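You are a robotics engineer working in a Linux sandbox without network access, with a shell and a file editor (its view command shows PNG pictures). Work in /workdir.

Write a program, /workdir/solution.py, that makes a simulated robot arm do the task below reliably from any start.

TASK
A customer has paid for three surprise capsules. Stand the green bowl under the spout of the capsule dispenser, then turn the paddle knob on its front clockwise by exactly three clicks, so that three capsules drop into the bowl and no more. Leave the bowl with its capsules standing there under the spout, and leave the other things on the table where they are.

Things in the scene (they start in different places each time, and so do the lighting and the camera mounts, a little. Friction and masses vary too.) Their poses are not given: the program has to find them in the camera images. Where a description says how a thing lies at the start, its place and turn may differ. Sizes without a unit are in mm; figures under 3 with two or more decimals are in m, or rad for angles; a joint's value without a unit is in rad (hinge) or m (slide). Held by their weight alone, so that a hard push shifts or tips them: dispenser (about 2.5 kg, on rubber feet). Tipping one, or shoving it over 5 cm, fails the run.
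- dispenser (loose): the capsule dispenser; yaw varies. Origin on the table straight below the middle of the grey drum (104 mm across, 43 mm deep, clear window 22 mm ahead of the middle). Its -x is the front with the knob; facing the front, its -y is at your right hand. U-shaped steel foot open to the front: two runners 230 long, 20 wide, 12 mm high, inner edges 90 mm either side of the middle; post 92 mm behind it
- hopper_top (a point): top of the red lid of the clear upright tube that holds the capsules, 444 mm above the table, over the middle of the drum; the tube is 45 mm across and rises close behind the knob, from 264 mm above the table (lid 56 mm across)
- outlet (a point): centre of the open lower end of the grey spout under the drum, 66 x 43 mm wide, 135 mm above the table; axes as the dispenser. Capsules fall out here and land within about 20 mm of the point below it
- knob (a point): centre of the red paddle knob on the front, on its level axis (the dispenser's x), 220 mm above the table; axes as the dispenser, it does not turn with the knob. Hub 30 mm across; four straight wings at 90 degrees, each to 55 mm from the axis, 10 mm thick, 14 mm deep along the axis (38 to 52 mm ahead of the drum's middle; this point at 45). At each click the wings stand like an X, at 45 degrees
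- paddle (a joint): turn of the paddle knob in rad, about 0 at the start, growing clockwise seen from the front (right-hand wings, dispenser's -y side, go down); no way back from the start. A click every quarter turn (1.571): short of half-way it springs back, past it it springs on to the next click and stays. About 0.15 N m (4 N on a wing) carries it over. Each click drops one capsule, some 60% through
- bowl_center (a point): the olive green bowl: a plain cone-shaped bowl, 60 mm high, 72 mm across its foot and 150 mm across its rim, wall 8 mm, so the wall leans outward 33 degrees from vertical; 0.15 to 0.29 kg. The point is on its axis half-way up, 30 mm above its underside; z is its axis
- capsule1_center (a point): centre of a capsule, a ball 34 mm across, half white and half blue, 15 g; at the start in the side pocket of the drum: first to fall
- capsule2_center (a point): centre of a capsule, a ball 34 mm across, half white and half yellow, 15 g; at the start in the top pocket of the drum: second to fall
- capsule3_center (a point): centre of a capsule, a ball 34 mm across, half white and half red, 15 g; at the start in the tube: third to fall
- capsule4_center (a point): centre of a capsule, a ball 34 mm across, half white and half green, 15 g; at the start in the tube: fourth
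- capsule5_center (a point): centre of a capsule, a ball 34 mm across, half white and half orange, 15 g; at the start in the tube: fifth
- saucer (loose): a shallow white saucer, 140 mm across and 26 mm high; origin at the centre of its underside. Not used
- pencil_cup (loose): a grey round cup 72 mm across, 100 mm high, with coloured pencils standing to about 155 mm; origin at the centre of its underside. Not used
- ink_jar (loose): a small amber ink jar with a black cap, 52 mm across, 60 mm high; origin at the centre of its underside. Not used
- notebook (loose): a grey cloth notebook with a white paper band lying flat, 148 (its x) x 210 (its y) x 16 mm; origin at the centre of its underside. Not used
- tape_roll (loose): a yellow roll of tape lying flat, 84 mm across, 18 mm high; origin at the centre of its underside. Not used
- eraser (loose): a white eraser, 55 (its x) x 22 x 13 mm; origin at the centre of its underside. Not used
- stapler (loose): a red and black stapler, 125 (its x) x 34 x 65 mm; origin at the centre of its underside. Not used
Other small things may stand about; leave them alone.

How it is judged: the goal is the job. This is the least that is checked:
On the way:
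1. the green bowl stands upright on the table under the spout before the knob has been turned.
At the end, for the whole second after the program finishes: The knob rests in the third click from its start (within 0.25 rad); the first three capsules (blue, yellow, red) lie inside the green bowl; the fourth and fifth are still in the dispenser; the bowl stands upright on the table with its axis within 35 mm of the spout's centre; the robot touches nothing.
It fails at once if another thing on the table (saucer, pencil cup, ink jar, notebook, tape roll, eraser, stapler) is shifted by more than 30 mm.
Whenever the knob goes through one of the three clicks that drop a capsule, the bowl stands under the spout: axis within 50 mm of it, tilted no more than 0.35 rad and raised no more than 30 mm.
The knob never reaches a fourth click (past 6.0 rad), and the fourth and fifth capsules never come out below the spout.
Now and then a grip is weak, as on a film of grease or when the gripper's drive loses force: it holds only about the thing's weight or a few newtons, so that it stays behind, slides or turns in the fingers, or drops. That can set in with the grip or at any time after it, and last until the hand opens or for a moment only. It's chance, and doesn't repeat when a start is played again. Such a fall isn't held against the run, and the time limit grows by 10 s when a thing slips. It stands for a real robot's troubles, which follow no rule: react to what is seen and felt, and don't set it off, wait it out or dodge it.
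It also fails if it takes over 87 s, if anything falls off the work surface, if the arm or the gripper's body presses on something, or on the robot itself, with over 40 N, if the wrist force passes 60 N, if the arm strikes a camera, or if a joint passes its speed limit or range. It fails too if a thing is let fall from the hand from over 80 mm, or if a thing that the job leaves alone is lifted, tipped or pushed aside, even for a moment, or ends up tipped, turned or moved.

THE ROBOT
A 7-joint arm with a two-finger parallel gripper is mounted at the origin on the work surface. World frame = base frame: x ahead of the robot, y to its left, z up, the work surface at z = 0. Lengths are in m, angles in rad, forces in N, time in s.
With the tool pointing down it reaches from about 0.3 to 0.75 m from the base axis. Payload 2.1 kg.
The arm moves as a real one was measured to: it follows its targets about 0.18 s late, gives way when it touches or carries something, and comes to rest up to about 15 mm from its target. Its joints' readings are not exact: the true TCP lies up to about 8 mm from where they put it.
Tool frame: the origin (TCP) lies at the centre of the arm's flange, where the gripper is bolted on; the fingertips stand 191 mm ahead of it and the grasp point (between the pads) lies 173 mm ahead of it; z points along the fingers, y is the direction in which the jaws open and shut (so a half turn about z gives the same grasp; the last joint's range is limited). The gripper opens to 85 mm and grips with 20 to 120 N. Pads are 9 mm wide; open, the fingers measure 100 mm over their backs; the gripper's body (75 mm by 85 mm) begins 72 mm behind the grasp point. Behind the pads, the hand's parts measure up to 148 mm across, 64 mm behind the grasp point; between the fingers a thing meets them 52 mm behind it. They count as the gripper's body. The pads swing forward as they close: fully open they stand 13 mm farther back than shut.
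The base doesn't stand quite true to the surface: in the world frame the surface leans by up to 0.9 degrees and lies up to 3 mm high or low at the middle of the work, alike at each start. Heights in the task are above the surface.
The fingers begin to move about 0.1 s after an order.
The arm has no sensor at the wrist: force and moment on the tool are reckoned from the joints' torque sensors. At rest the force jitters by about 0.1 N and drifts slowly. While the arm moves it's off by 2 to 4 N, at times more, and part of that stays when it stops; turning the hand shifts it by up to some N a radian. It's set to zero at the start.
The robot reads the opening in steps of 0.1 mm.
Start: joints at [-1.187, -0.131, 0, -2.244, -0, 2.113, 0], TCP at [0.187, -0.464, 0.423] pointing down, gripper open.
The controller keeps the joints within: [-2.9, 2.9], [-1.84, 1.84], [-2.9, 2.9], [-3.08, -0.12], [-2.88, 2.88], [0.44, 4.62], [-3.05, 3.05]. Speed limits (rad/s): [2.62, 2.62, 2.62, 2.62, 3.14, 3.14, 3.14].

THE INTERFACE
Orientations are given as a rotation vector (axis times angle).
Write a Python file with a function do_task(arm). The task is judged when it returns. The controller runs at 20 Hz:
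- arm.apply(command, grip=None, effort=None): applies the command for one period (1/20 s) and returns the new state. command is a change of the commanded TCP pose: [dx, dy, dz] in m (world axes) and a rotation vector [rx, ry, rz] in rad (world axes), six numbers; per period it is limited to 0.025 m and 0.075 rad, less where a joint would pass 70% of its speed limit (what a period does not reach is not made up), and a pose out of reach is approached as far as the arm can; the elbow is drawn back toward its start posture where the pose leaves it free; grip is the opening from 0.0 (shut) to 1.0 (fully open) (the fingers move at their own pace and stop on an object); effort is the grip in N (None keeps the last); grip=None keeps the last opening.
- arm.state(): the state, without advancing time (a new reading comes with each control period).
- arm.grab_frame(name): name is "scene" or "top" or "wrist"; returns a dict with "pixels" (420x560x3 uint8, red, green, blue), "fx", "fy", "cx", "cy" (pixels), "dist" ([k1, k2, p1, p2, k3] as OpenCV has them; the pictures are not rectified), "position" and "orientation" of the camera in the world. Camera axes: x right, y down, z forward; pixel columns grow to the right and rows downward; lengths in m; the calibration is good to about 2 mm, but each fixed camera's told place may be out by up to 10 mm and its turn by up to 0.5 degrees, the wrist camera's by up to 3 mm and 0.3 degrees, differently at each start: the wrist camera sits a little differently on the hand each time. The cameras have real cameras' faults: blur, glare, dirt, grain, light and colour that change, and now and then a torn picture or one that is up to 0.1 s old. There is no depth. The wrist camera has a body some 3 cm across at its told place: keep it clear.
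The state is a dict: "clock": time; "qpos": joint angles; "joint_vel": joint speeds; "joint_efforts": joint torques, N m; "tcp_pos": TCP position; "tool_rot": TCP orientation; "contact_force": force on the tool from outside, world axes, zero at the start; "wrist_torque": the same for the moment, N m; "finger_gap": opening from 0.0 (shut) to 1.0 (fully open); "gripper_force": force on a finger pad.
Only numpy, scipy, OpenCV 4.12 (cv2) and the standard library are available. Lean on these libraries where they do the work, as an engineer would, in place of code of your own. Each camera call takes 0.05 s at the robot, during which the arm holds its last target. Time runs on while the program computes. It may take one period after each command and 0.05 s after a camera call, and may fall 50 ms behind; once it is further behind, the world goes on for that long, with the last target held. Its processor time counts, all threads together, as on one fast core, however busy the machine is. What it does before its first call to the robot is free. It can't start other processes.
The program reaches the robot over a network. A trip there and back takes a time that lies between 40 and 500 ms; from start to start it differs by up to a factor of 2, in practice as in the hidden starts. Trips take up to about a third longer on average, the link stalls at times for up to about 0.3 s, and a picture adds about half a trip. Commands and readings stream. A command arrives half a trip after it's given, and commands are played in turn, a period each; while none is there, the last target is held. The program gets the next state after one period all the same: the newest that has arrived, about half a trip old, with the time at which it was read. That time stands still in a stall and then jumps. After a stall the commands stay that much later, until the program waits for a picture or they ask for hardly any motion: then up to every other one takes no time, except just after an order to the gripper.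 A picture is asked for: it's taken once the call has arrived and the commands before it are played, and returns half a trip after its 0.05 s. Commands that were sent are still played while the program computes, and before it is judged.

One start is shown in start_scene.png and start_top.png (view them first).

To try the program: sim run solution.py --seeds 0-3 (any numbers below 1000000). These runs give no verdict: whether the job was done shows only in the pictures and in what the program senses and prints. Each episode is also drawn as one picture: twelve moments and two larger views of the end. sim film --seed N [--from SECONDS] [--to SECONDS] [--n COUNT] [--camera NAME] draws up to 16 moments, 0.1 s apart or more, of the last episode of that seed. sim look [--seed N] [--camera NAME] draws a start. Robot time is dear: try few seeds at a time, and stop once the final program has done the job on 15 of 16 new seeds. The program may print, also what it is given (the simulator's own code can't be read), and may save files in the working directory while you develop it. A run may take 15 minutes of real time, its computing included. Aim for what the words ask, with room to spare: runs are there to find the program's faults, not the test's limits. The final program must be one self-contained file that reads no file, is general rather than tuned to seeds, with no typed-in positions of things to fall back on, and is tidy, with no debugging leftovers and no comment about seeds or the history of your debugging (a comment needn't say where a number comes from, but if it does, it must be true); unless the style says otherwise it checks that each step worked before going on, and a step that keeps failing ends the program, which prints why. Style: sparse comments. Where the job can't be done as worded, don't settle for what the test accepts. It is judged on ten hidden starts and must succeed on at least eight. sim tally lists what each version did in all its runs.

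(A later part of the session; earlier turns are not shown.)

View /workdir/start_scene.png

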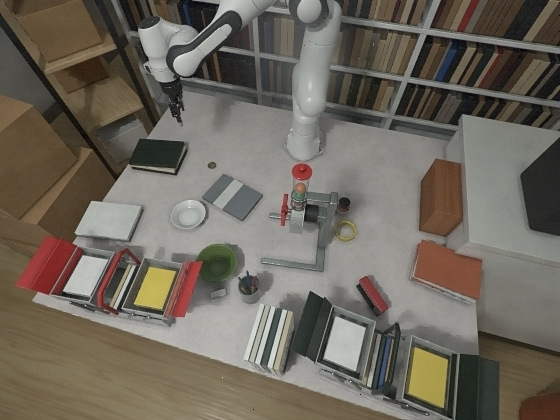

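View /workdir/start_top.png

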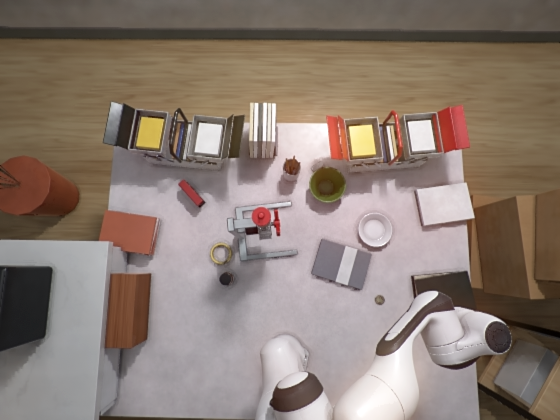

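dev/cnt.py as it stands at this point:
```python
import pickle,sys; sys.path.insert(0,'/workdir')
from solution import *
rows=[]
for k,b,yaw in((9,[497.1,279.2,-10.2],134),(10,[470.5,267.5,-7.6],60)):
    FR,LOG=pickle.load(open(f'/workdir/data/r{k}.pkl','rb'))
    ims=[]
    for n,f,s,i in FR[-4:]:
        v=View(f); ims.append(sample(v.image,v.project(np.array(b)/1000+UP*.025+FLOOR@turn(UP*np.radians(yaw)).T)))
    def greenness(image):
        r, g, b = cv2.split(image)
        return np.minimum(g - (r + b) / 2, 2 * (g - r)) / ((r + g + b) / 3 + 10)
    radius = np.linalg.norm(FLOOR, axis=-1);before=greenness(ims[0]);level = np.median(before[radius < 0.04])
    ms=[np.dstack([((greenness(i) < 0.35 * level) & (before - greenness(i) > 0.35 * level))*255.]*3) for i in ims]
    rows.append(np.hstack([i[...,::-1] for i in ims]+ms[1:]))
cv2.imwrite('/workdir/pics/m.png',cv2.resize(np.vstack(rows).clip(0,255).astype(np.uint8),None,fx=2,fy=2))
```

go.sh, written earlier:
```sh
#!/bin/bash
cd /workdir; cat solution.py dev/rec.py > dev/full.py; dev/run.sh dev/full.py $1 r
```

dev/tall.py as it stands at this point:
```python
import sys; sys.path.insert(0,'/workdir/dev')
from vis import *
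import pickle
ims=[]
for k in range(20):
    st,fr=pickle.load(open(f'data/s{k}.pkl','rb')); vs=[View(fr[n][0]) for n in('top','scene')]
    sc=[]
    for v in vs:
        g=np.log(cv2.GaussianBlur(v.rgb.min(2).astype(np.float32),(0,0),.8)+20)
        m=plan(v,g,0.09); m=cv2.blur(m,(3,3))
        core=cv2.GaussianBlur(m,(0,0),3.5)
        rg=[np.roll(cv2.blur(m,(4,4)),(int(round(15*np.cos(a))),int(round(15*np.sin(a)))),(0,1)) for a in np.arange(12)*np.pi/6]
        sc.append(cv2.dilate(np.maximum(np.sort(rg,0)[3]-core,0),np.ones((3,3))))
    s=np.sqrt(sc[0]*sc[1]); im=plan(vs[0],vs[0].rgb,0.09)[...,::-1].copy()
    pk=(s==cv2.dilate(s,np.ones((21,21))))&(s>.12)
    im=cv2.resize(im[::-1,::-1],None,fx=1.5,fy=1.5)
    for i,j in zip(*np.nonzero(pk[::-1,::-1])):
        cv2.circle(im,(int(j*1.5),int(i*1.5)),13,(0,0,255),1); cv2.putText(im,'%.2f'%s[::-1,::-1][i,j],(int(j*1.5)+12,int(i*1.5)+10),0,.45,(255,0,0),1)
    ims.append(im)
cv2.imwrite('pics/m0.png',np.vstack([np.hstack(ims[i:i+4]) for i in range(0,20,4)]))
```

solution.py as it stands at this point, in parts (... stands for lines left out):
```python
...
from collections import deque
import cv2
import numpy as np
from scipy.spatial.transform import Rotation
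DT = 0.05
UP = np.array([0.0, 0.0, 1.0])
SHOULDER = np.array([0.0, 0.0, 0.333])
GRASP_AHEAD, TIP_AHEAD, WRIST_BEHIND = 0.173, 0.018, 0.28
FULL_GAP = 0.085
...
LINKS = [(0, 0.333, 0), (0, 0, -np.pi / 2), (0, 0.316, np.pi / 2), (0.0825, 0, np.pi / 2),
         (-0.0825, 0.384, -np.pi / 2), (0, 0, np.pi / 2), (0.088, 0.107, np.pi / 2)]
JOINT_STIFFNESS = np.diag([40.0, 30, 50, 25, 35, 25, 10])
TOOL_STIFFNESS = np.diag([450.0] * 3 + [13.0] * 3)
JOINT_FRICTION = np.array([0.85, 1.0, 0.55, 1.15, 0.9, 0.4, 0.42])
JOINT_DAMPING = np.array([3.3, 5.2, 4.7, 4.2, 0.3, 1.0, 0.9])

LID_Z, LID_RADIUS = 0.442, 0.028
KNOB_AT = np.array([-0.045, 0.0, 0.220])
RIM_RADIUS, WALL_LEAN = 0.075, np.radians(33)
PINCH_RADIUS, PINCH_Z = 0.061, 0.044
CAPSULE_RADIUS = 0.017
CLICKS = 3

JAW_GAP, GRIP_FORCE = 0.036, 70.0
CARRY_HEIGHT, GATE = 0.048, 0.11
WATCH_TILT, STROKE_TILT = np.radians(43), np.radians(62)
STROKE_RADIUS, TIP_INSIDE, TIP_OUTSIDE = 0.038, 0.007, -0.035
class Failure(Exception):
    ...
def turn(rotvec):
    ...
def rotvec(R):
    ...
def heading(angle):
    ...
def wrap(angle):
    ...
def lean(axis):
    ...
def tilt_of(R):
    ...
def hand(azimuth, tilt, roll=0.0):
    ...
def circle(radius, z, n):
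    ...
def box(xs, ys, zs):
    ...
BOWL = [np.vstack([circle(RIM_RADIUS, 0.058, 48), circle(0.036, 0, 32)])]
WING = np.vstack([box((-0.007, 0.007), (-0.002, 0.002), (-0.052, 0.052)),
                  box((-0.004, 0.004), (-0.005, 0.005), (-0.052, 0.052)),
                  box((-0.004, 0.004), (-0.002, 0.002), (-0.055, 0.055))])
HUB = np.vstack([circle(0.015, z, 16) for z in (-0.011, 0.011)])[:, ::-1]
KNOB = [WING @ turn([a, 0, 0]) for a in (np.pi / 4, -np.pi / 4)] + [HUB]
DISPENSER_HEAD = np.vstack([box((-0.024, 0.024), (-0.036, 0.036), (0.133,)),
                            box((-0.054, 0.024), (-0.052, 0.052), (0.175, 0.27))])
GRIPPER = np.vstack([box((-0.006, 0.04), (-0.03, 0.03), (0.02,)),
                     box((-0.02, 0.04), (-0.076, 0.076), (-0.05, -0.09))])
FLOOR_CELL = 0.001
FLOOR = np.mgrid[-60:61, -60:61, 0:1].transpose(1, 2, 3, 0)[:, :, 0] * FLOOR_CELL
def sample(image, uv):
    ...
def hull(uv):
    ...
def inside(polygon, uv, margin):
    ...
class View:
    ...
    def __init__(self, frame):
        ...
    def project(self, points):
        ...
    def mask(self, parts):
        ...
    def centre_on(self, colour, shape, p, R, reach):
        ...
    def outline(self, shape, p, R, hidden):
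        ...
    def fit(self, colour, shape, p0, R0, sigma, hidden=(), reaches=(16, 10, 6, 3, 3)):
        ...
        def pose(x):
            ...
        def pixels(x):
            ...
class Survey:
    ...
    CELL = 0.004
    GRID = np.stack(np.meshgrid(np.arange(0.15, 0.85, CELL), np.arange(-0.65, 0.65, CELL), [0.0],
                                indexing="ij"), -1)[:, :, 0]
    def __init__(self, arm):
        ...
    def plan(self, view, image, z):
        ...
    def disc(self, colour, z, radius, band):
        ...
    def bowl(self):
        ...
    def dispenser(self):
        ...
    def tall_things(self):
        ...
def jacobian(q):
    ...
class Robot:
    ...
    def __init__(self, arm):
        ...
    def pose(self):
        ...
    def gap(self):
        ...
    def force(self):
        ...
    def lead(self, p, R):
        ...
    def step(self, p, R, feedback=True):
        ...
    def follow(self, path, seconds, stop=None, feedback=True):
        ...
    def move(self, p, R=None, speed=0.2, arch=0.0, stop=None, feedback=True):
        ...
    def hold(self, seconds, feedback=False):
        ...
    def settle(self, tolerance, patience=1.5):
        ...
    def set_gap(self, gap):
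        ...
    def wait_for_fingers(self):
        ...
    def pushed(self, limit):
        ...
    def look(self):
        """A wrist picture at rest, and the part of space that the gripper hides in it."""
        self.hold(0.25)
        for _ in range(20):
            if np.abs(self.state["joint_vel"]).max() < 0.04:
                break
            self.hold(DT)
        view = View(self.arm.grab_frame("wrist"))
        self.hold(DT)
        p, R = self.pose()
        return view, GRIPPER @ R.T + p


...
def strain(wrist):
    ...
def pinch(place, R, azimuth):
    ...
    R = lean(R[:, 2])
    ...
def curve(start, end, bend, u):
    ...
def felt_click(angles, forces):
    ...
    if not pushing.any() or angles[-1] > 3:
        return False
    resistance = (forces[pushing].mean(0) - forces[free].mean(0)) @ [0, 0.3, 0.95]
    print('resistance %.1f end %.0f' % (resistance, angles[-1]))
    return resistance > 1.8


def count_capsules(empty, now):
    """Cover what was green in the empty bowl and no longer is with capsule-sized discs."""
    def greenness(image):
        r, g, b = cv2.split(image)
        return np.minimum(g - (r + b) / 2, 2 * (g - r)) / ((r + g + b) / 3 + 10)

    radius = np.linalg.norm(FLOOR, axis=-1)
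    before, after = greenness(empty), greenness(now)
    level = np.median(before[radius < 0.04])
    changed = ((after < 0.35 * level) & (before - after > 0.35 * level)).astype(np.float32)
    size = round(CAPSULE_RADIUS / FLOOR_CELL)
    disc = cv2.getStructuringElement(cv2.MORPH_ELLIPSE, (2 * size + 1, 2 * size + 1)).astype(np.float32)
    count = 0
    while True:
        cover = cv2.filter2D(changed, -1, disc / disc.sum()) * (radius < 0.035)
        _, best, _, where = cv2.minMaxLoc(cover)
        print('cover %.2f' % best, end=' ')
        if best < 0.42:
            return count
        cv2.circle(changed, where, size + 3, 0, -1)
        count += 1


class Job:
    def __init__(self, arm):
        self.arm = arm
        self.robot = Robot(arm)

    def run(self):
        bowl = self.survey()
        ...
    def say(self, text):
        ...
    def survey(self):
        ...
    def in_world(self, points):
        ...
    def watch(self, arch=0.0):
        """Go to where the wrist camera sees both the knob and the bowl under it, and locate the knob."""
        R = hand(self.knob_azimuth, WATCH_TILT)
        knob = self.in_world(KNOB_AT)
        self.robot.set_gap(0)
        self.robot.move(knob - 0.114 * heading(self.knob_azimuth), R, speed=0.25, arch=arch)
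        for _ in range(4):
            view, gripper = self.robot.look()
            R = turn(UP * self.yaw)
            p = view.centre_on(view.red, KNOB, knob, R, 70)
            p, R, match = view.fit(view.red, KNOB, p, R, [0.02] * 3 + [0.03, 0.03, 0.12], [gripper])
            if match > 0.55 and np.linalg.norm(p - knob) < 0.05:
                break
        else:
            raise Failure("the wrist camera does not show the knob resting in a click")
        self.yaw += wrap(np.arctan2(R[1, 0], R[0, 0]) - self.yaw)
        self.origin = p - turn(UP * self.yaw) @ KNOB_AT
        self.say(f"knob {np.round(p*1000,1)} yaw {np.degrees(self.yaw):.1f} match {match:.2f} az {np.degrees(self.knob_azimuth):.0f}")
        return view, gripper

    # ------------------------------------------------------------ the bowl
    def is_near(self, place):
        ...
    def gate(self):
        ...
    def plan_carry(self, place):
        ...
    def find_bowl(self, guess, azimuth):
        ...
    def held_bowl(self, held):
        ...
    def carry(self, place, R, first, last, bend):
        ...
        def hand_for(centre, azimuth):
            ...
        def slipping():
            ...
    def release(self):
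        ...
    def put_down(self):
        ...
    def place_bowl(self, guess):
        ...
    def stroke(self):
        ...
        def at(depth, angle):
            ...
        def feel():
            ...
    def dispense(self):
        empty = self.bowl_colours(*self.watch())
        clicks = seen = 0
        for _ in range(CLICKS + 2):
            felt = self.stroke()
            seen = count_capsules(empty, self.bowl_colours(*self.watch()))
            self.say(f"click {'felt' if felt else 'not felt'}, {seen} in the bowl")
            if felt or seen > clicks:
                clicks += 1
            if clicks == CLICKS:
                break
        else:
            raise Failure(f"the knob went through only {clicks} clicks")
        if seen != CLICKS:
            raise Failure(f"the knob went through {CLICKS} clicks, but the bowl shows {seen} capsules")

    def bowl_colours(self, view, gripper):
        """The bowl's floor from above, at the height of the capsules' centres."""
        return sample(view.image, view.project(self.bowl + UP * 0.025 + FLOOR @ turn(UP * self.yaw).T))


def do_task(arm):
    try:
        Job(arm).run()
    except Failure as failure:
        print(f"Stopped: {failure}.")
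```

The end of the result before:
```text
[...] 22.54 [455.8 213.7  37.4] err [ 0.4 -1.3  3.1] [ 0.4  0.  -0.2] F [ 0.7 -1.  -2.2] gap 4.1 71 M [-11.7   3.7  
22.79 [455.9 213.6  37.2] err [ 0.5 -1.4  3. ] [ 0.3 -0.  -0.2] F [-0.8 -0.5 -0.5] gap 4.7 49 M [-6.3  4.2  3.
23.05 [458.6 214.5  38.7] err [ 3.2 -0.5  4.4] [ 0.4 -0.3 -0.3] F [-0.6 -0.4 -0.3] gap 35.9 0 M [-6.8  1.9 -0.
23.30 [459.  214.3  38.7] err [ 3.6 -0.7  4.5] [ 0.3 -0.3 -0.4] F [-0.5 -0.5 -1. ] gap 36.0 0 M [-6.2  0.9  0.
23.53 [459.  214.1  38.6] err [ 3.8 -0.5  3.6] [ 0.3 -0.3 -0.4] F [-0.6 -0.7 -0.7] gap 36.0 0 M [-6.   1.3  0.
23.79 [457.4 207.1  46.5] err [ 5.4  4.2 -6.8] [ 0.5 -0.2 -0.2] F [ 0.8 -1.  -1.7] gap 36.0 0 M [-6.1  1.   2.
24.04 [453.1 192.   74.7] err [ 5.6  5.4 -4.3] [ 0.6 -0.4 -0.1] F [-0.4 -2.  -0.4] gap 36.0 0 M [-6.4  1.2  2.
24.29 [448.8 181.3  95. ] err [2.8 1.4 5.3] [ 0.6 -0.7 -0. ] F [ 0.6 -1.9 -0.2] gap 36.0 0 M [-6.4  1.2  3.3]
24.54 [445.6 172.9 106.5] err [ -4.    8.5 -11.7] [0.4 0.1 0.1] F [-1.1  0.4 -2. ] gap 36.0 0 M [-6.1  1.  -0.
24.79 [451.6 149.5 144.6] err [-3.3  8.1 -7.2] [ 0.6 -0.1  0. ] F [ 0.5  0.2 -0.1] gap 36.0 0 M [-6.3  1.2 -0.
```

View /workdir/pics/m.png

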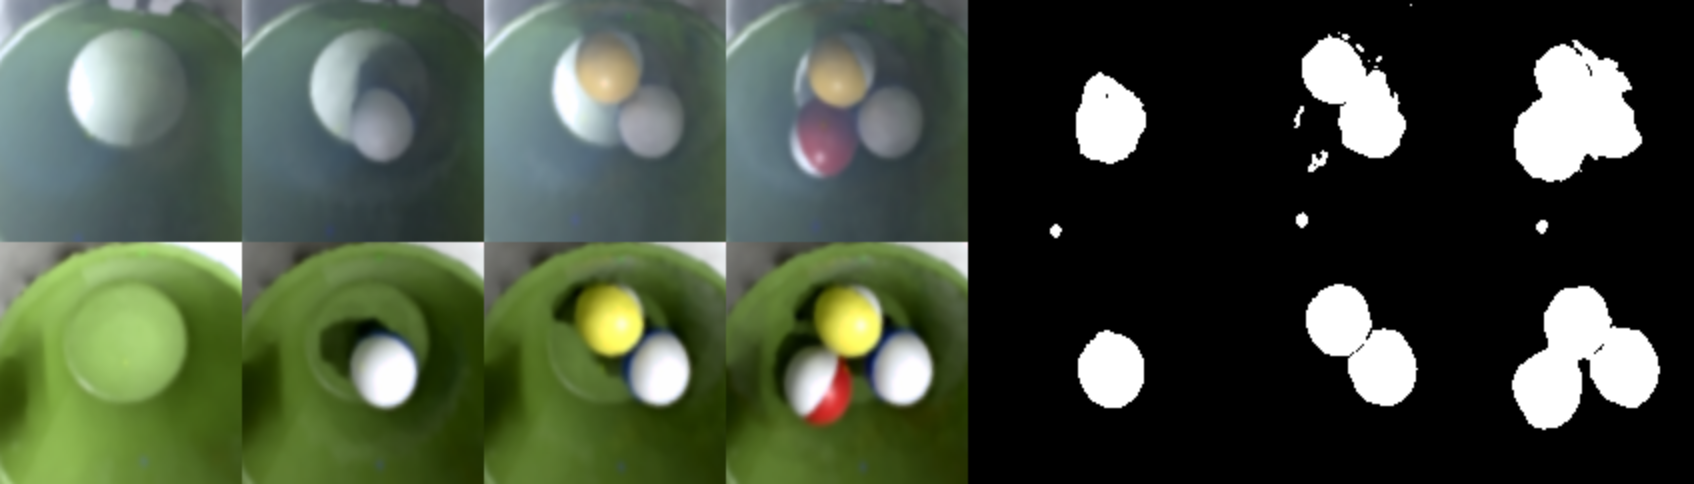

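```bash
cd /workdir; python3 - <<'E'
s=open('solution.py').read()
i=s.index("def count_capsules"); j=s.index("class Job:")
s=s[:i]+'''def count_capsules(empty, now):
    """Count by the area that was green in the empty bowl and no longer is."""
    radius = np.linalg.norm(FLOOR, axis=-1)
    level = np.median(empty[radius < 0.04])
    covered = (now < 0.35 * level) & (empty - now > 0.35 * level) & (radius < 0.052)
    covered = cv2.morphologyEx(covered.astype(np.uint8), cv2.MORPH_OPEN, np.ones((9, 9)))
    print('area %.2f' % (covered.sum() * FLOOR_CELL ** 2 / CAPSULE_AREA))
    return round(covered.sum() * FLOOR_CELL ** 2 / CAPSULE_AREA)


'''+s[j:]
s=s.replace("CAPSULE_RADIUS = 0.017","CAPSULE_AREA = 0.001  # as seen at a slant")
i=s.index("    def bowl_colours"); j=s.index("def do_task")
s=s[:i]+'''    def floor_greenness(self):
        """How green the bowl's inside looks, in plan at the height of the capsules' centres."""
        view = self.watch()
        r, g, b = cv2.split(sample(view.image, view.project(self.bowl + UP * 0.025 + FLOOR)))
        return np.minimum(g - (r + b) / 2, 2 * (g - r)) / ((r + g + b) / 3 + 10)


'''+s[j:]
s=s.replace("self.bowl_colours(*self.watch())","self.floor_greenness()").replace("        return view, gripper\n\n    # ---","        return view\n\n    # ---")
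open('solution.py','w').write(s)
E
dev/go.sh 11-18 | grep -v "knob \[\|plan"
```

```text
seed 11: ran (47.92 s, 0.07 s of it while the program computed)
  peaks (forces smoothed over 0.04 s; joint_speed as a share of its limit): {'wrist_N': 8.56, 'joint_speed': 0.37}
  printed:
      8.2 s  bowl [503.4 -47.9  -7.1] tilt 0.5 match 1.00
     11.1 s  gripped 0.0044
     12.5 s  held [ 6.6 -4.9  5.5] z 0.040 tilt 3.0 3.0 match 0.99 gap 0.0042 67
     16.0 s  held [-1.6 -0.2  1.6] z 0.041 tilt 0.3 0.6 match 0.98 gap 0.0042 67
     21.9 s  bowl [411.6 178.9  -4.8] tilt 0.7 match 1.00
     21.9 s  the bowl stands 11 mm from the spout's axis
    resistance 3.5 end -12
    area 1.06
     31.8 s  click felt, 1 in the bowl
    resistance 3.5 end -12
    area 1.91
     39.0 s  click felt, 2 in the bowl
    resistance 2.7 end -12
    area 3.19
     46.5 s  click felt, 3 in the bowl
seed 12: ran (48.33 s, 0.06 s of it while the program computed)
  peaks (forces smoothed over 0.04 s; joint_speed as a share of its limit): {'wrist_N': 10.35, 'joint_speed': 0.36}
  printed:
      8.5 s  bowl [ 465.6 -299.8   -4.2] tilt 1.1 match 1.00
     11.3 s  gripped 0.0042
     12.7 s  held [ 4.4 -2.   4.3] z 0.041 tilt 2.1 2.0 match 1.00 gap 0.0041 70
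     17.6 s  held [-0.8 -1.   2.1] z 0.041 tilt 1.0 1.0 match 1.00 gap 0.0041 70
     23.3 s  bowl [504.3 187.7  -5.9] tilt 0.8 match 1.00
     23.3 s  the bowl stands 9 mm from the spout's axis
    resistance 3.4 end -12
    area 1.07
     33.2 s  click felt, 1 in the bowl
    resistance 3.6 end -12
    area 2.13
     40.0 s  click felt, 2 in the bowl
    resistance 3.8 end -11
    area 3.40
     46.9 s  click felt, 3 in the bowl
seed 13: ran (48.62 s, 0.07 s of it while the program computed)
  peaks (forces smoothed over 0.04 s; joint_speed as a share of its limit): {'wrist_N': 6.96, 'joint_speed': 0.39}
  printed:
      8.2 s  bowl [466.6  60.7  -3.7] tilt 0.5 match 1.00
     11.8 s  gripped 0.0040
     13.3 s  held [ 4.  -2.8 -0.8] z 0.047 tilt 1.8 1.8 match 1.00 gap 0.0040 68
     15.9 s  held [-1.   0.8  0.4] z 0.046 tilt 0.3 0.3 match 1.00 gap 0.0040 68
     22.1 s  bowl [529.  261.5  -3.4] tilt 0.8 match 0.91
     22.1 s  the bowl stands 6 mm from the spout's axis
    resistance 2.4 end -14
    area 0.42
     32.7 s  click felt, 0 in the bowl
    resistance 2.7 end -13
    area 1.11
     39.9 s  click felt, 1 in the bowl
    resistance 3.4 end -13
    area 2.29
     47.1 s  click felt, 2 in the bowl
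    Stopped: the knob went through 3 clicks, but the bowl shows 2 capsules.
seed 14: ran (48.88 s, 0.07 s of it while the program computed)
  peaks (forces smoothed over 0.04 s; joint_speed as a share of its limit): {'wrist_N': 11.43, 'joint_speed': 0.43}
  printed:
      7.5 s  bowl [495.6 -30.9  -5.5] tilt 1.2 match 1.00
     10.7 s  gripped 0.0040
     12.3 s  held [ 2.9 -1.5  1.2] z 0.040 tilt 2.1 2.2 match 1.00 gap 0.0039 68
     15.3 s  held [ 0.7 -4.4  8.9] z 0.037 tilt 1.7 1.5 match 0.75 gap 0.0039 68
     21.2 s  bowl [577.6 235.7  -6.9] tilt 1.0 match 1.00
     21.2 s  the bowl stands 14 mm from the spout's axis
    resistance 4.2 end -17
    area 1.02
     32.5 s  click felt, 1 in the bowl
    resistance 3.8 end -16
    area 2.07
     40.0 s  click felt, 2 in the bowl
    resistance 4.0 end -14
    area 3.24
     47.4 s  click felt, 3 in the bowl
seed 15: ran (46.16 s, 0.05 s of it while the program computed)
  peaks (forces smoothed over 0.04 s; joint_speed as a share of its limit): {'wrist_N': 12.78, 'joint_speed': 0.34}
  printed:
      8.2 s  bowl [517.2 -89.4  -6.5] tilt 0.9 match 1.00
     11.1 s  gripped 0.0039
     12.6 s  held [2.4 1.5 0.7] z 0.044 tilt 0.3 0.5 match 0.99 gap 0.0039 70
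     14.8 s  held [-1.5 -0.  -1.8] z 0.047 tilt 0.8 0.5 match 1.00 gap 0.0039 70
     20.7 s  bowl [611.9 120.2  -6.6] tilt 1.3 match 1.00
     20.7 s  the bowl stands 7 mm from the spout's axis
    resistance 4.0 end -14
    area 1.04
     30.7 s  click felt, 1 in the bowl
    resistance 3.6 end -14
    area 2.19
     37.7 s  click felt, 2 in the bowl
    resistance 4.4 end -15
    area 3.49
     44.7 s  click felt, 3 in the bowl
seed 16: ran (46.43 s, 0.07 s of it while the program computed)
  peaks (forces smoothed over 0.04 s; joint_speed as a share of its limit): {'wrist_N': 9.16, 'joint_speed': 0.34}
  printed:
      8.4 s  bowl [581.1  27.3  -6.3] tilt 0.5 match 1.00
     11.3 s  gripped 0.0043
     12.6 s  held [ 0.8 -0.7  0.3] z 0.044 tilt 1.5 1.5 match 1.00 gap 0.0043 69
     14.7 s  held [-1.8 -0.6 -0.4] z 0.044 tilt 0.7 0.4 match 1.00 gap 0.0043 69
     20.6 s  bowl [476.3 257.4  -4.8] tilt 0.8 match 1.00
     20.6 s  the bowl stands 4 mm from the spout's axis
    resistance 4.7 end -13
    area 1.06
     30.4 s  click felt, 1 in the bowl
    resistance 3.7 end -13
    area 2.30
     37.5 s  click felt, 2 in the bowl
    resistance 3.6 end -16
    area 3.36
     45.0 s  click felt, 3 in the bowl
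seed 17: ran (46.79 s, 0.06 s of it while the program computed)
  peaks (forces smoothed over 0.04 s; joint_speed as a share of its limit): {'wrist_N': 9.69, 'joint_speed': 0.34}
  printed:
      8.2 s  bowl [569.6 -25.6  -5.3] tilt 1.1 match 1.00
     11.0 s  gripped 0.0039
     12.4 s  held [ 0.  -0.8 -1.5] z 0.050 tilt 1.2 1.1 match 0.96 gap 0.0039 70
     14.7 s  held [-2.1 -0.7  1.3] z 0.047 tilt 0.6 0.5 match 0.97 gap 0.0039 70
     21.5 s  bowl [529.1 273.2  -4.6] tilt 1.2 match 1.00
     21.5 s  the bowl stands 4 mm from the spout's axis
    resistance 3.4 end -13
    area 0.94
     31.4 s  click felt, 1 in the bowl
    resistance 4.0 end -13
    area 2.20
     38.3 s  click felt, 2 in the bowl
    resistance 3.9 end -13
    area 3.85
     45.4 s  click felt, 4 in the bowl
    Stopped: the knob went through 3 clicks, but the bowl shows 4 capsules.
seed 18: ran (47.55 s, 0.07 s of it while the program computed)
  peaks (forces smoothed over 0.04 s; joint_speed as a share of its limit): {'wrist_N': 9.0, 'joint_speed': 0.34}
  printed:
      8.0 s  bowl [601.5 -37.   -5.5] tilt 0.8 match 1.00
     12.3 s  gripped 0.0041
     13.8 s  held [-1.7 -2.  -6.1] z 0.052 tilt 1.5 1.2 match 1.00 gap 0.0041 69
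     16.0 s  held [-2.1 -0.   0.2] z 0.044 tilt 0.4 0.3 match 1.00 gap 0.0041 69
     22.0 s  bowl [576.8 212.8  -5.2] tilt 0.8 match 1.00
     22.0 s  the bowl stands 4 mm from the spout's axis
    resistance 3.9 end -12
    area 1.05
     32.1 s  click felt, 1 in the bowl
    resistance 3.5 end -13
    area 1.91
     39.1 s  click felt, 2 in the bowl
    resistance 4.1 end -14
    area 3.08
     46.0 s  click felt, 3 in the bowl
seed 11 drawn, picture: /workdir/pics/film_35_11.png
seed 12 drawn, picture: /workdir/pics/film_35_12.png
seed 13 drawn, picture: /workdir/pics/film_35_13.png
seed 14 drawn, picture: /workdir/pics/film_35_14.png
seed 15 drawn, picture: /workdir/pics/film_35_15.png
seed 16 drawn, picture: /workdir/pics/film_35_16.png
seed 17 drawn, picture: /workdir/pics/film_35_17.png
seed 18 drawn, picture: /workdir/pics/film_35_18.png
8 run
```

```bash
cd /workdir; cp /tmp/o.txt data/batch1.txt; cat > dev/cnt.py <<'E'
import pickle,sys; sys.path.insert(0,'/workdir')
from solution import *
B={9:[497.1,279.2,-10.2],10:[470.5,267.5,-7.6],11:[411.6,178.9,-4.8],12:[504.3,187.7,-5.9],13:[529,261.5,-3.4],14:[577.6,235.7,-6.9],15:[611.9,120.2,-6.6],16:[476.3,257.4,-4.8],17:[529.1,273.2,-4.6],18:[576.8,212.8,-5.2]}
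def crops(k):
    FR,LOG=pickle.load(open(f'/workdir/data/r{k}.pkl','rb'))
    vs=[View(f) for n,f,s,i in FR[-4:]]
    return vs,[sample(v.image,v.project(np.array(B[k])/1000+UP*.025+FLOOR)) for v in vs]
if __name__=='__main__':
  rows=[]
  for k in B:
    vs,ims=crops(k)
    def greenness(image):
        r, g, b = cv2.split(image)
        return np.minimum(g - (r + b) / 2, 2 * (g - r)) / ((r + g + b) / 3 + 10)
    radius = np.linalg.norm(FLOOR, axis=-1);before=greenness(ims[0]);level = np.median(before[radius < 0.04])
    ms=[np.dstack([((greenness(i) < 0.35 * level) & (before - greenness(i) > 0.35 * level))*255.]*3) for i in ims]
    rows.append(np.hstack([i[...,::-1] for i in ims]+ms[1:]))
  cv2.imwrite('/workdir/pics/m.png',cv2.resize(np.vstack(rows).clip(0,255).astype(np.uint8),None,fx=1.4,fy=1.4))
E
python3 dev/cnt.py
cat > dev/held.py <<'E'
import pickle,sys; sys.path.insert(0,'/workdir')
from solution import *
ims=[]
for k in (11,14,12):
    FR,LOG=pickle.load(open(f'/workdir/data/r{k}.pkl','rb'))
    for n,f,s,i in FR[4:7]:
        v=View(f); R=turn(s['tool_rot']); p=s['tcp_pos']+R[:,2]*GRASP_AHEAD
        az=np.arctan2(R[1,2],R[0,2]); g,G=pinch(np.zeros(3),np.eye(3),az); held=G.T@-g,G.T
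        p0,R0=p+R@held[0],R@held[1]; grip=GRIPPER@R.T+p
        im=f['pixels'][...,::-1].copy()
        if s['finger_gap']<.1:
            P,Q,m=v.fit(v.green,BOWL,p0,R0,[0.008]*3+[.12,.12,.01],[grip],(24,16,10,6,3,3))
            uv=v.project(grip); H=[uv[hull(uv)]]; cv2.polylines(im,[H[0].astype(np.int32)],True,(0,0,255))
            pts,N=v.outline(BOWL,P,Q,H)
            for u in v.project(pts@Q.T+P): cv2.circle(im,tuple(np.round(u).astype(int)),1,(255,0,255),-1)
            for u in v.project(circle(.029,.007,20)@Q.T+P): cv2.circle(im,tuple(np.round(u).astype(int)),1,(255,255,0),-1)
            print(k,(R.T@(P-p0)*1000).round(1),np.degrees(rotvec(R.T@Q@R0.T@R)).round(1),m)
        ims.append(im)
cv2.imwrite('/workdir/pics/m0.png',np.vstack([np.hstack(ims[i:i+3]) for i in range(0,9,3)]))
E
python3 dev/held.py; grep "knob \[" data/batch1.txt | awk 'NR%5==1||NR%5==2'
```

View /workdir/pics/m.png

View /workdir/pics/m0.png

```text
11 [ 6.5 -5.   5.9] [ 0.7 -2.5  1.6] 0.9797979797979798
11 [ 5.2 -4.7  5.9] [ 0.7 -2.7  1.8] 0.98
14 [ 2.9 -1.8  1.9] [-0.1 -1.8  1.1] 0.99
14 [ 2.9 -2.7  3.2] [-0.4 -1.4  0.9] 0.780952380952381
12 [ 4.4 -2.   4.2] [-0.6 -1.6  1. ] 1.0
12 [ 3.8 -2.4  4.8] [-0.2 -2.   1.3] 1.0
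      4.3 s  knob [400.5 147.  214.4] yaw 71.8 match 0.95 az 78
     24.8 s  knob [400.5 147.1 214.3] yaw 71.7 match 0.94 az 78
      4.5 s  knob [507.  152.1 218.1] yaw 92.7 match 0.95 az 87
     26.2 s  knob [506.9 152.3 218.3] yaw 92.9 match 0.95 az 87
      5.0 s  knob [521.5 222.9 217.7] yaw 78.9 match 0.94 az 78
     25.4 s  knob [521.2 223.2 217.9] yaw 78.9 match 0.95 az 78
      4.5 s  knob [600.6 210.8 214.2] yaw 120.5 match 0.94 az 108
     24.9 s  knob [600.3 210.6 214.6] yaw 120.9 match 0.95 az 108
      4.5 s  knob [591.3  87.2 218.8] yaw 61.5 match 0.90 az 60
     23.6 s  knob [591.3  87.6 218. ] yaw 61.4 match 0.93 az 60
      4.6 s  knob [472.3 216.3 216.9] yaw 86.0 match 0.95 az 78
     23.5 s  knob [472.5 216.6 216.8] yaw 86.1 match 0.95 az 78
      4.7 s  knob [527.6 230.8 220.2] yaw 92.3 match 0.91 az 81
     24.6 s  knob [527.5 231.1 219.9] yaw 92.3 match 0.93 az 81
      5.0 s  knob [571.  172.1 216.4] yaw 83.3 match 0.95 az 78
     25.1 s  knob [570.9 172.1 216.6] yaw 83.2 match 0.95 az 78
```

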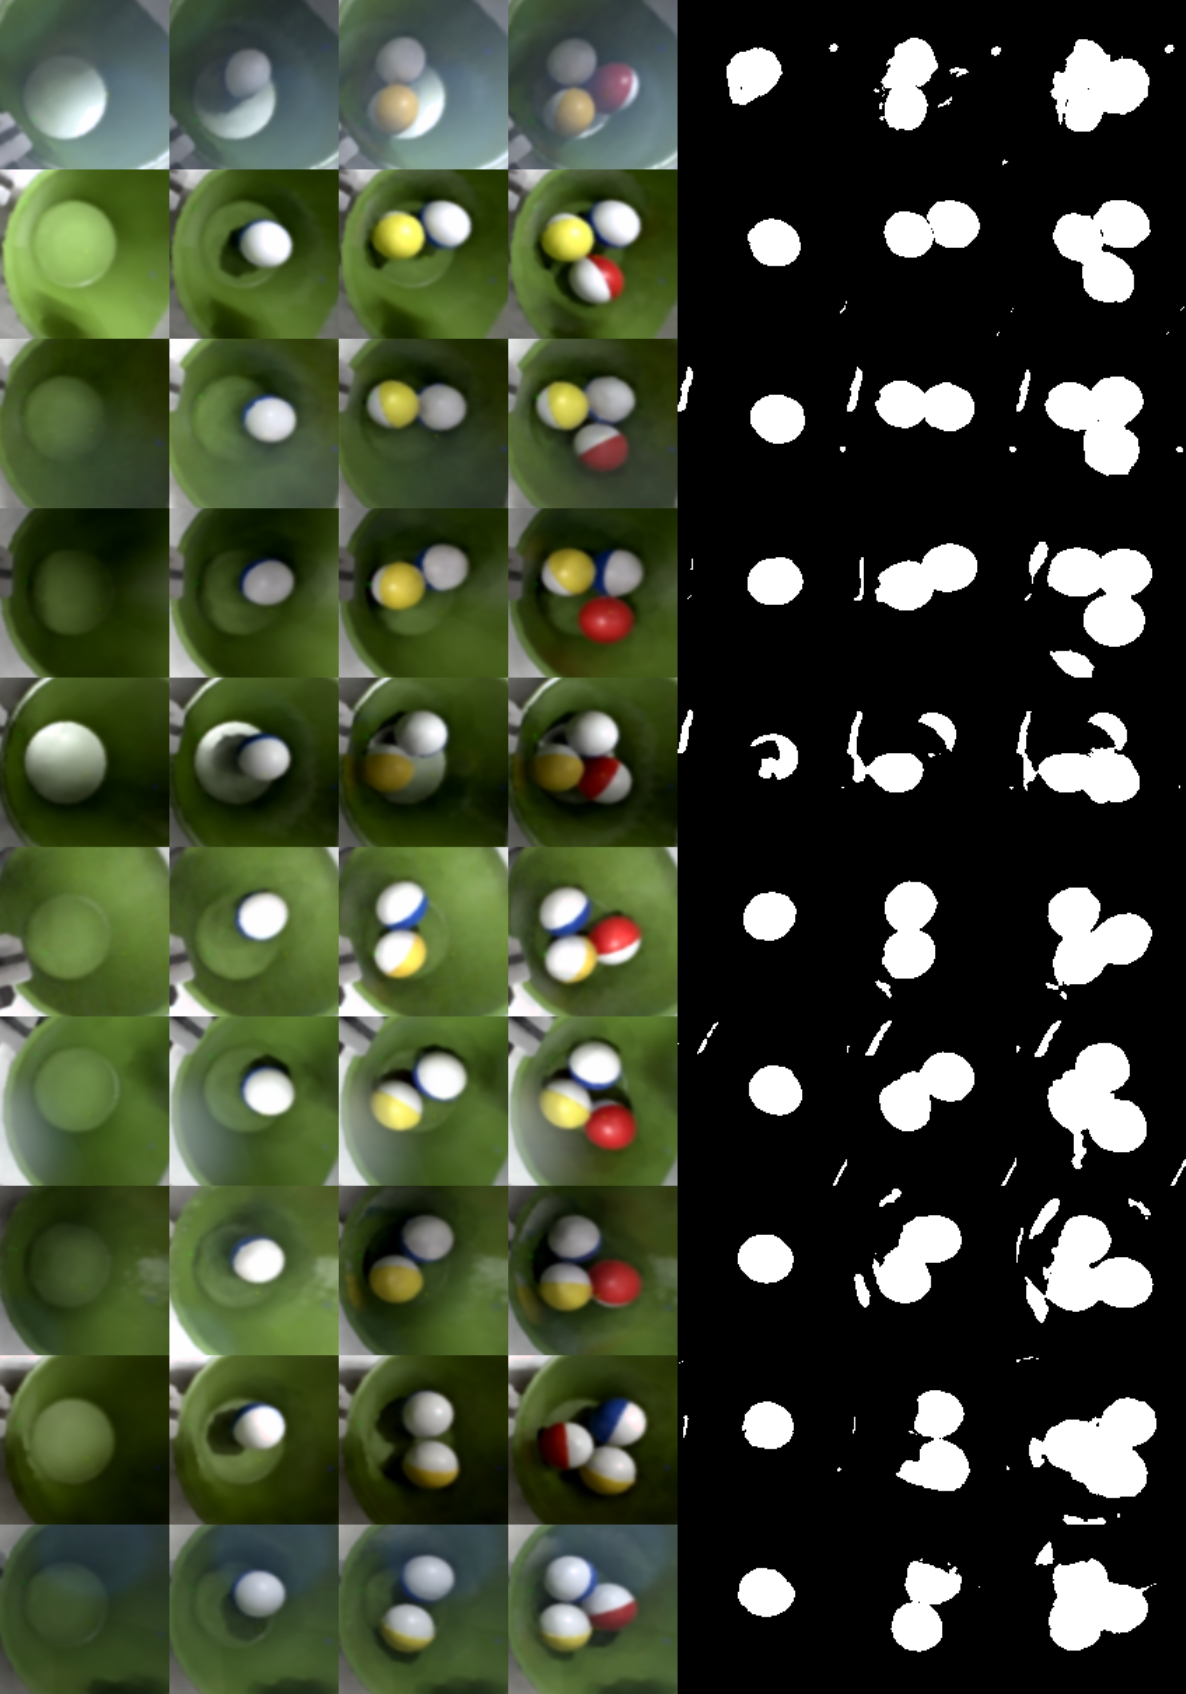

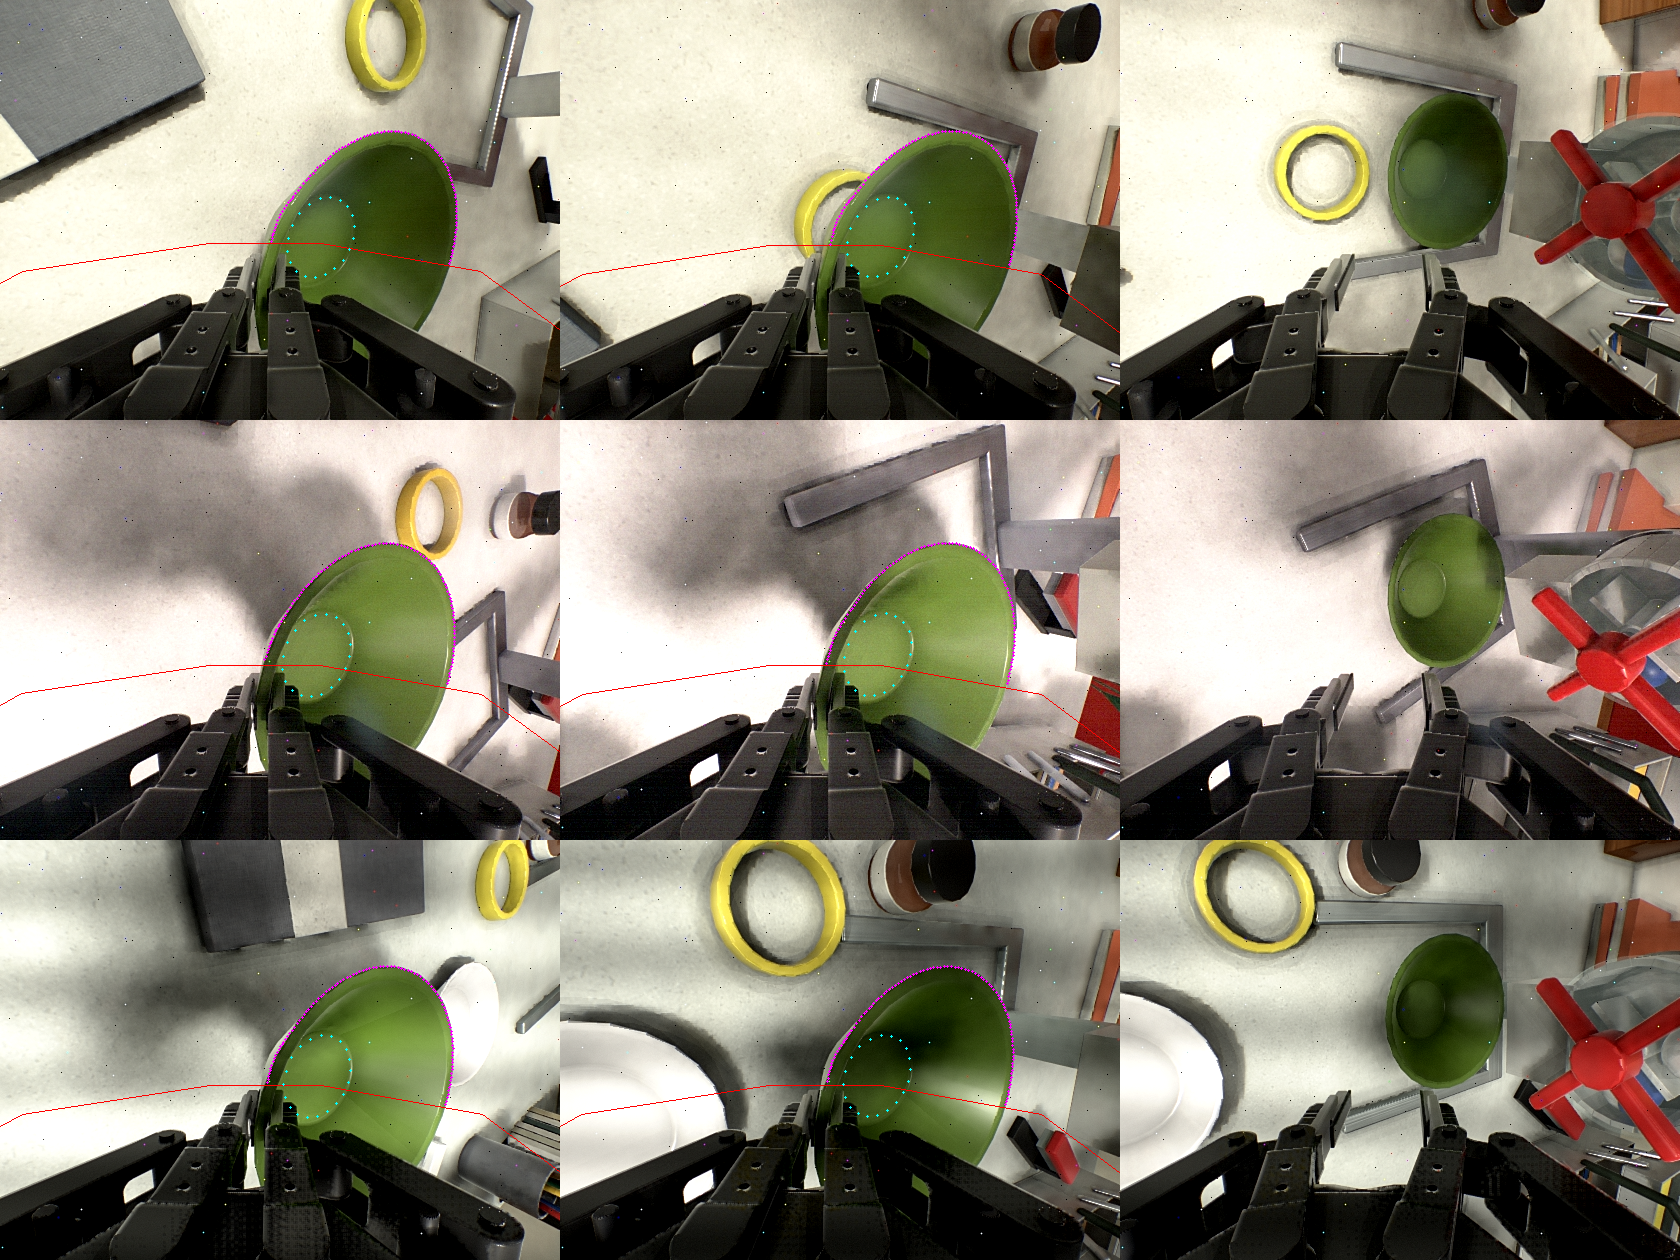

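```bash
cd /workdir; cat > dev/cnt2.py <<'E'
import sys; sys.path.insert(0,'/workdir/dev')
from cnt import *
def count(view,bowl,dbg=None):
    centre=bowl+UP*0.026
    sight=centre-view.pos; across=lean(-sight/np.linalg.norm(sight))[:,:2]
    grid=np.mgrid[-60:61,-60:61].transpose(1,2,0)
    patch=np.log(sample(view.image,view.project(centre+0.001*grid@across.T))+15)
    gx,gy=(cv2.Sobel(cv2.GaussianBlur(patch,(0,0),1),-1,*d)/8 for d in((0,1),(1,0)))
    score=0
    for radius in (16,17,18):
        votes=0
        for u in circle(1,0,32)[:,:2]:
            radial=np.linalg.norm(gx*u[0]+gy*u[1],axis=-1); tang=np.linalg.norm(gx*u[1]-gy*u[0],axis=-1)
            vote=np.maximum(radial-1.5*tang,0)/(radial+0.03)
            votes=votes+np.roll(vote,-np.round(radius*u).astype(int),(0,1))/32
        score=np.maximum(score,votes)
    score*=np.linalg.norm(grid,axis=-1)<38
    out=[]
    for _ in range(4):
        _,best,_,w=cv2.minMaxLoc(score); out.append(best); cv2.circle(score,w,24,0,-1)
    return np.round(out,2)
import time
for k in B:
    vs,_=crops(k); t=time.time()
    print(k,*[count(v,np.array(B[k])/1000) for v in vs],'%.2f'%((time.time()-t)/4))
E
python3 dev/cnt2.py
cat > dev/held2.py <<'E'
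import pickle,sys; sys.path.insert(0,'/workdir')
from solution import *
G2=[box((-0.006, 0.04), (-0.03, 0.03), (0.02,-0.04)), np.vstack([box((-0.012, 0.04), (-0.05, 0.05), (-0.025,)),box((-0.014, 0.04), (-0.076, 0.076), (-0.06, -0.09))])]
for name,Gs,sg in(('old',[GRIPPER],[0.008]*3+[.12,.12,.01]),('new',G2,[0.008]*3+[.12,.12,.01])):
  out=[]
  for k in (3,4,9,10,11,12,13,14,15,16,17,18):
    FR,LOG=pickle.load(open(f'/workdir/data/r{k}.pkl','rb'))
    for n,f,s,i in FR[4:6]:
        v=View(f); R=turn(s['tool_rot']); p=s['tcp_pos']+R[:,2]*GRASP_AHEAD
        az=np.arctan2(R[1,2],R[0,2]); g,G=pinch(np.zeros(3),np.eye(3),az); held=G.T@-g,G.T
        p0,R0=p+R@held[0],R@held[1]
        P,Q,m=v.fit(v.green,BOWL,p0,R0,sg,[g@R.T+p for g in Gs],(24,16,10,6,3,3))
        out.append([np.linalg.norm(P-p0)*1000,np.degrees(tilt_of(R0.T@Q)),m])
  print(name,np.array(out).T.round(1))
im=f['pixels'][...,::-1].copy()
for g in G2: uv=v.project(g@R.T+p); cv2.polylines(im,[uv[hull(uv)].astype(np.int32)],True,(0,0,255))
cv2.imwrite('/workdir/pics/m.png',im)
E
python3 dev/held2.py
```

View /workdir/pics/m.png

```text
9 [0.39 0.23 0.19 0.17] [0.59 0.34 0.22 0.22] [0.61 0.48 0.19 0.15] [0.65 0.57 0.5  0.22] 0.15
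10 [0.34 0.26 0.25 0.18] [0.82 0.3  0.24 0.22] [0.67 0.62 0.27 0.26] [0.68 0.62 0.6  0.29] 0.16
11 [0.35 0.24 0.17 0.17] [0.83 0.29 0.21 0.18] [0.76 0.72 0.21 0.18] [0.78 0.71 0.65 0.22] 0.16
12 [0.44 0.37 0.24 0.22] [0.82 0.35 0.3  0.19] [0.73 0.66 0.23 0.23] [0.8  0.69 0.58 0.22] 0.15
13 [0.44 0.29 0.27 0.26] [0.71 0.36 0.29 0.24] [0.63 0.44 0.28 0.26] [0.68 0.62 0.6  0.29] 0.14
14 [0.34 0.18 0.18 0.15] [0.84 0.31 0.18 0.17] [0.8  0.74 0.19 0.15] [0.77 0.7  0.61 0.18] 0.17
15 [0.27 0.19 0.18 0.15] [0.85 0.29 0.23 0.2 ] [0.85 0.75 0.24 0.22] [0.8  0.69 0.56 0.24] 0.17
16 [0.38 0.33 0.17 0.16] [0.8  0.26 0.21 0.19] [0.81 0.79 0.26 0.24] [0.79 0.76 0.56 0.24] 0.14
17 [0.46 0.24 0.23 0.17] [0.7  0.34 0.27 0.24] [0.79 0.76 0.31 0.28] [0.69 0.62 0.62 0.26] 0.14
18 [0.24 0.21 0.2  0.19] [0.81 0.25 0.19 0.18] [0.83 0.74 0.21 0.18] [0.74 0.74 0.54 0.19] 0.15
old [[ 6.7  9.   3.8  3.9  5.5  6.2  3.1  4.1 10.1  9.2  6.4  6.6  5.   3.7
   3.9  5.1  2.8  1.7  0.8  1.4  1.9  2.5  6.9  6.5]
 [ 0.4  1.2  2.1  2.   3.2  1.7  0.4  0.4  3.1  3.3  2.   2.4  1.8  1.6
   2.1  1.8  0.6  0.7  1.6  1.7  1.1  0.5  1.3  1. ]
 [ 0.9  1.   1.   1.   0.8  1.   1.   1.   1.   1.   1.   1.   1.   1.
   1.   0.8  1.   1.   1.   1.   1.   1.   1.   1. ]]
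new [[6.9 9.  3.9 4.  5.6 5.5 3.6 3.6 9.8 8.6 6.3 6.5 5.  3.7 3.9 7.8 2.9 3.3
  0.8 1.4 1.4 2.5 7.2 6.5]
 [0.3 1.2 2.1 1.9 3.2 1.7 0.6 0.4 2.9 3.1 2.1 2.3 1.9 1.6 2.1 1.2 0.5 0.6
  1.7 1.9 1.  0.6 1.4 1. ]
 [0.9 1.  1.  1.  0.9 1.  1.  1.  1.  1.  1.  1.  1.  1.  1.  0.8 1.  1.
  1.  1.  1.  1.  1.  1. ]]
```

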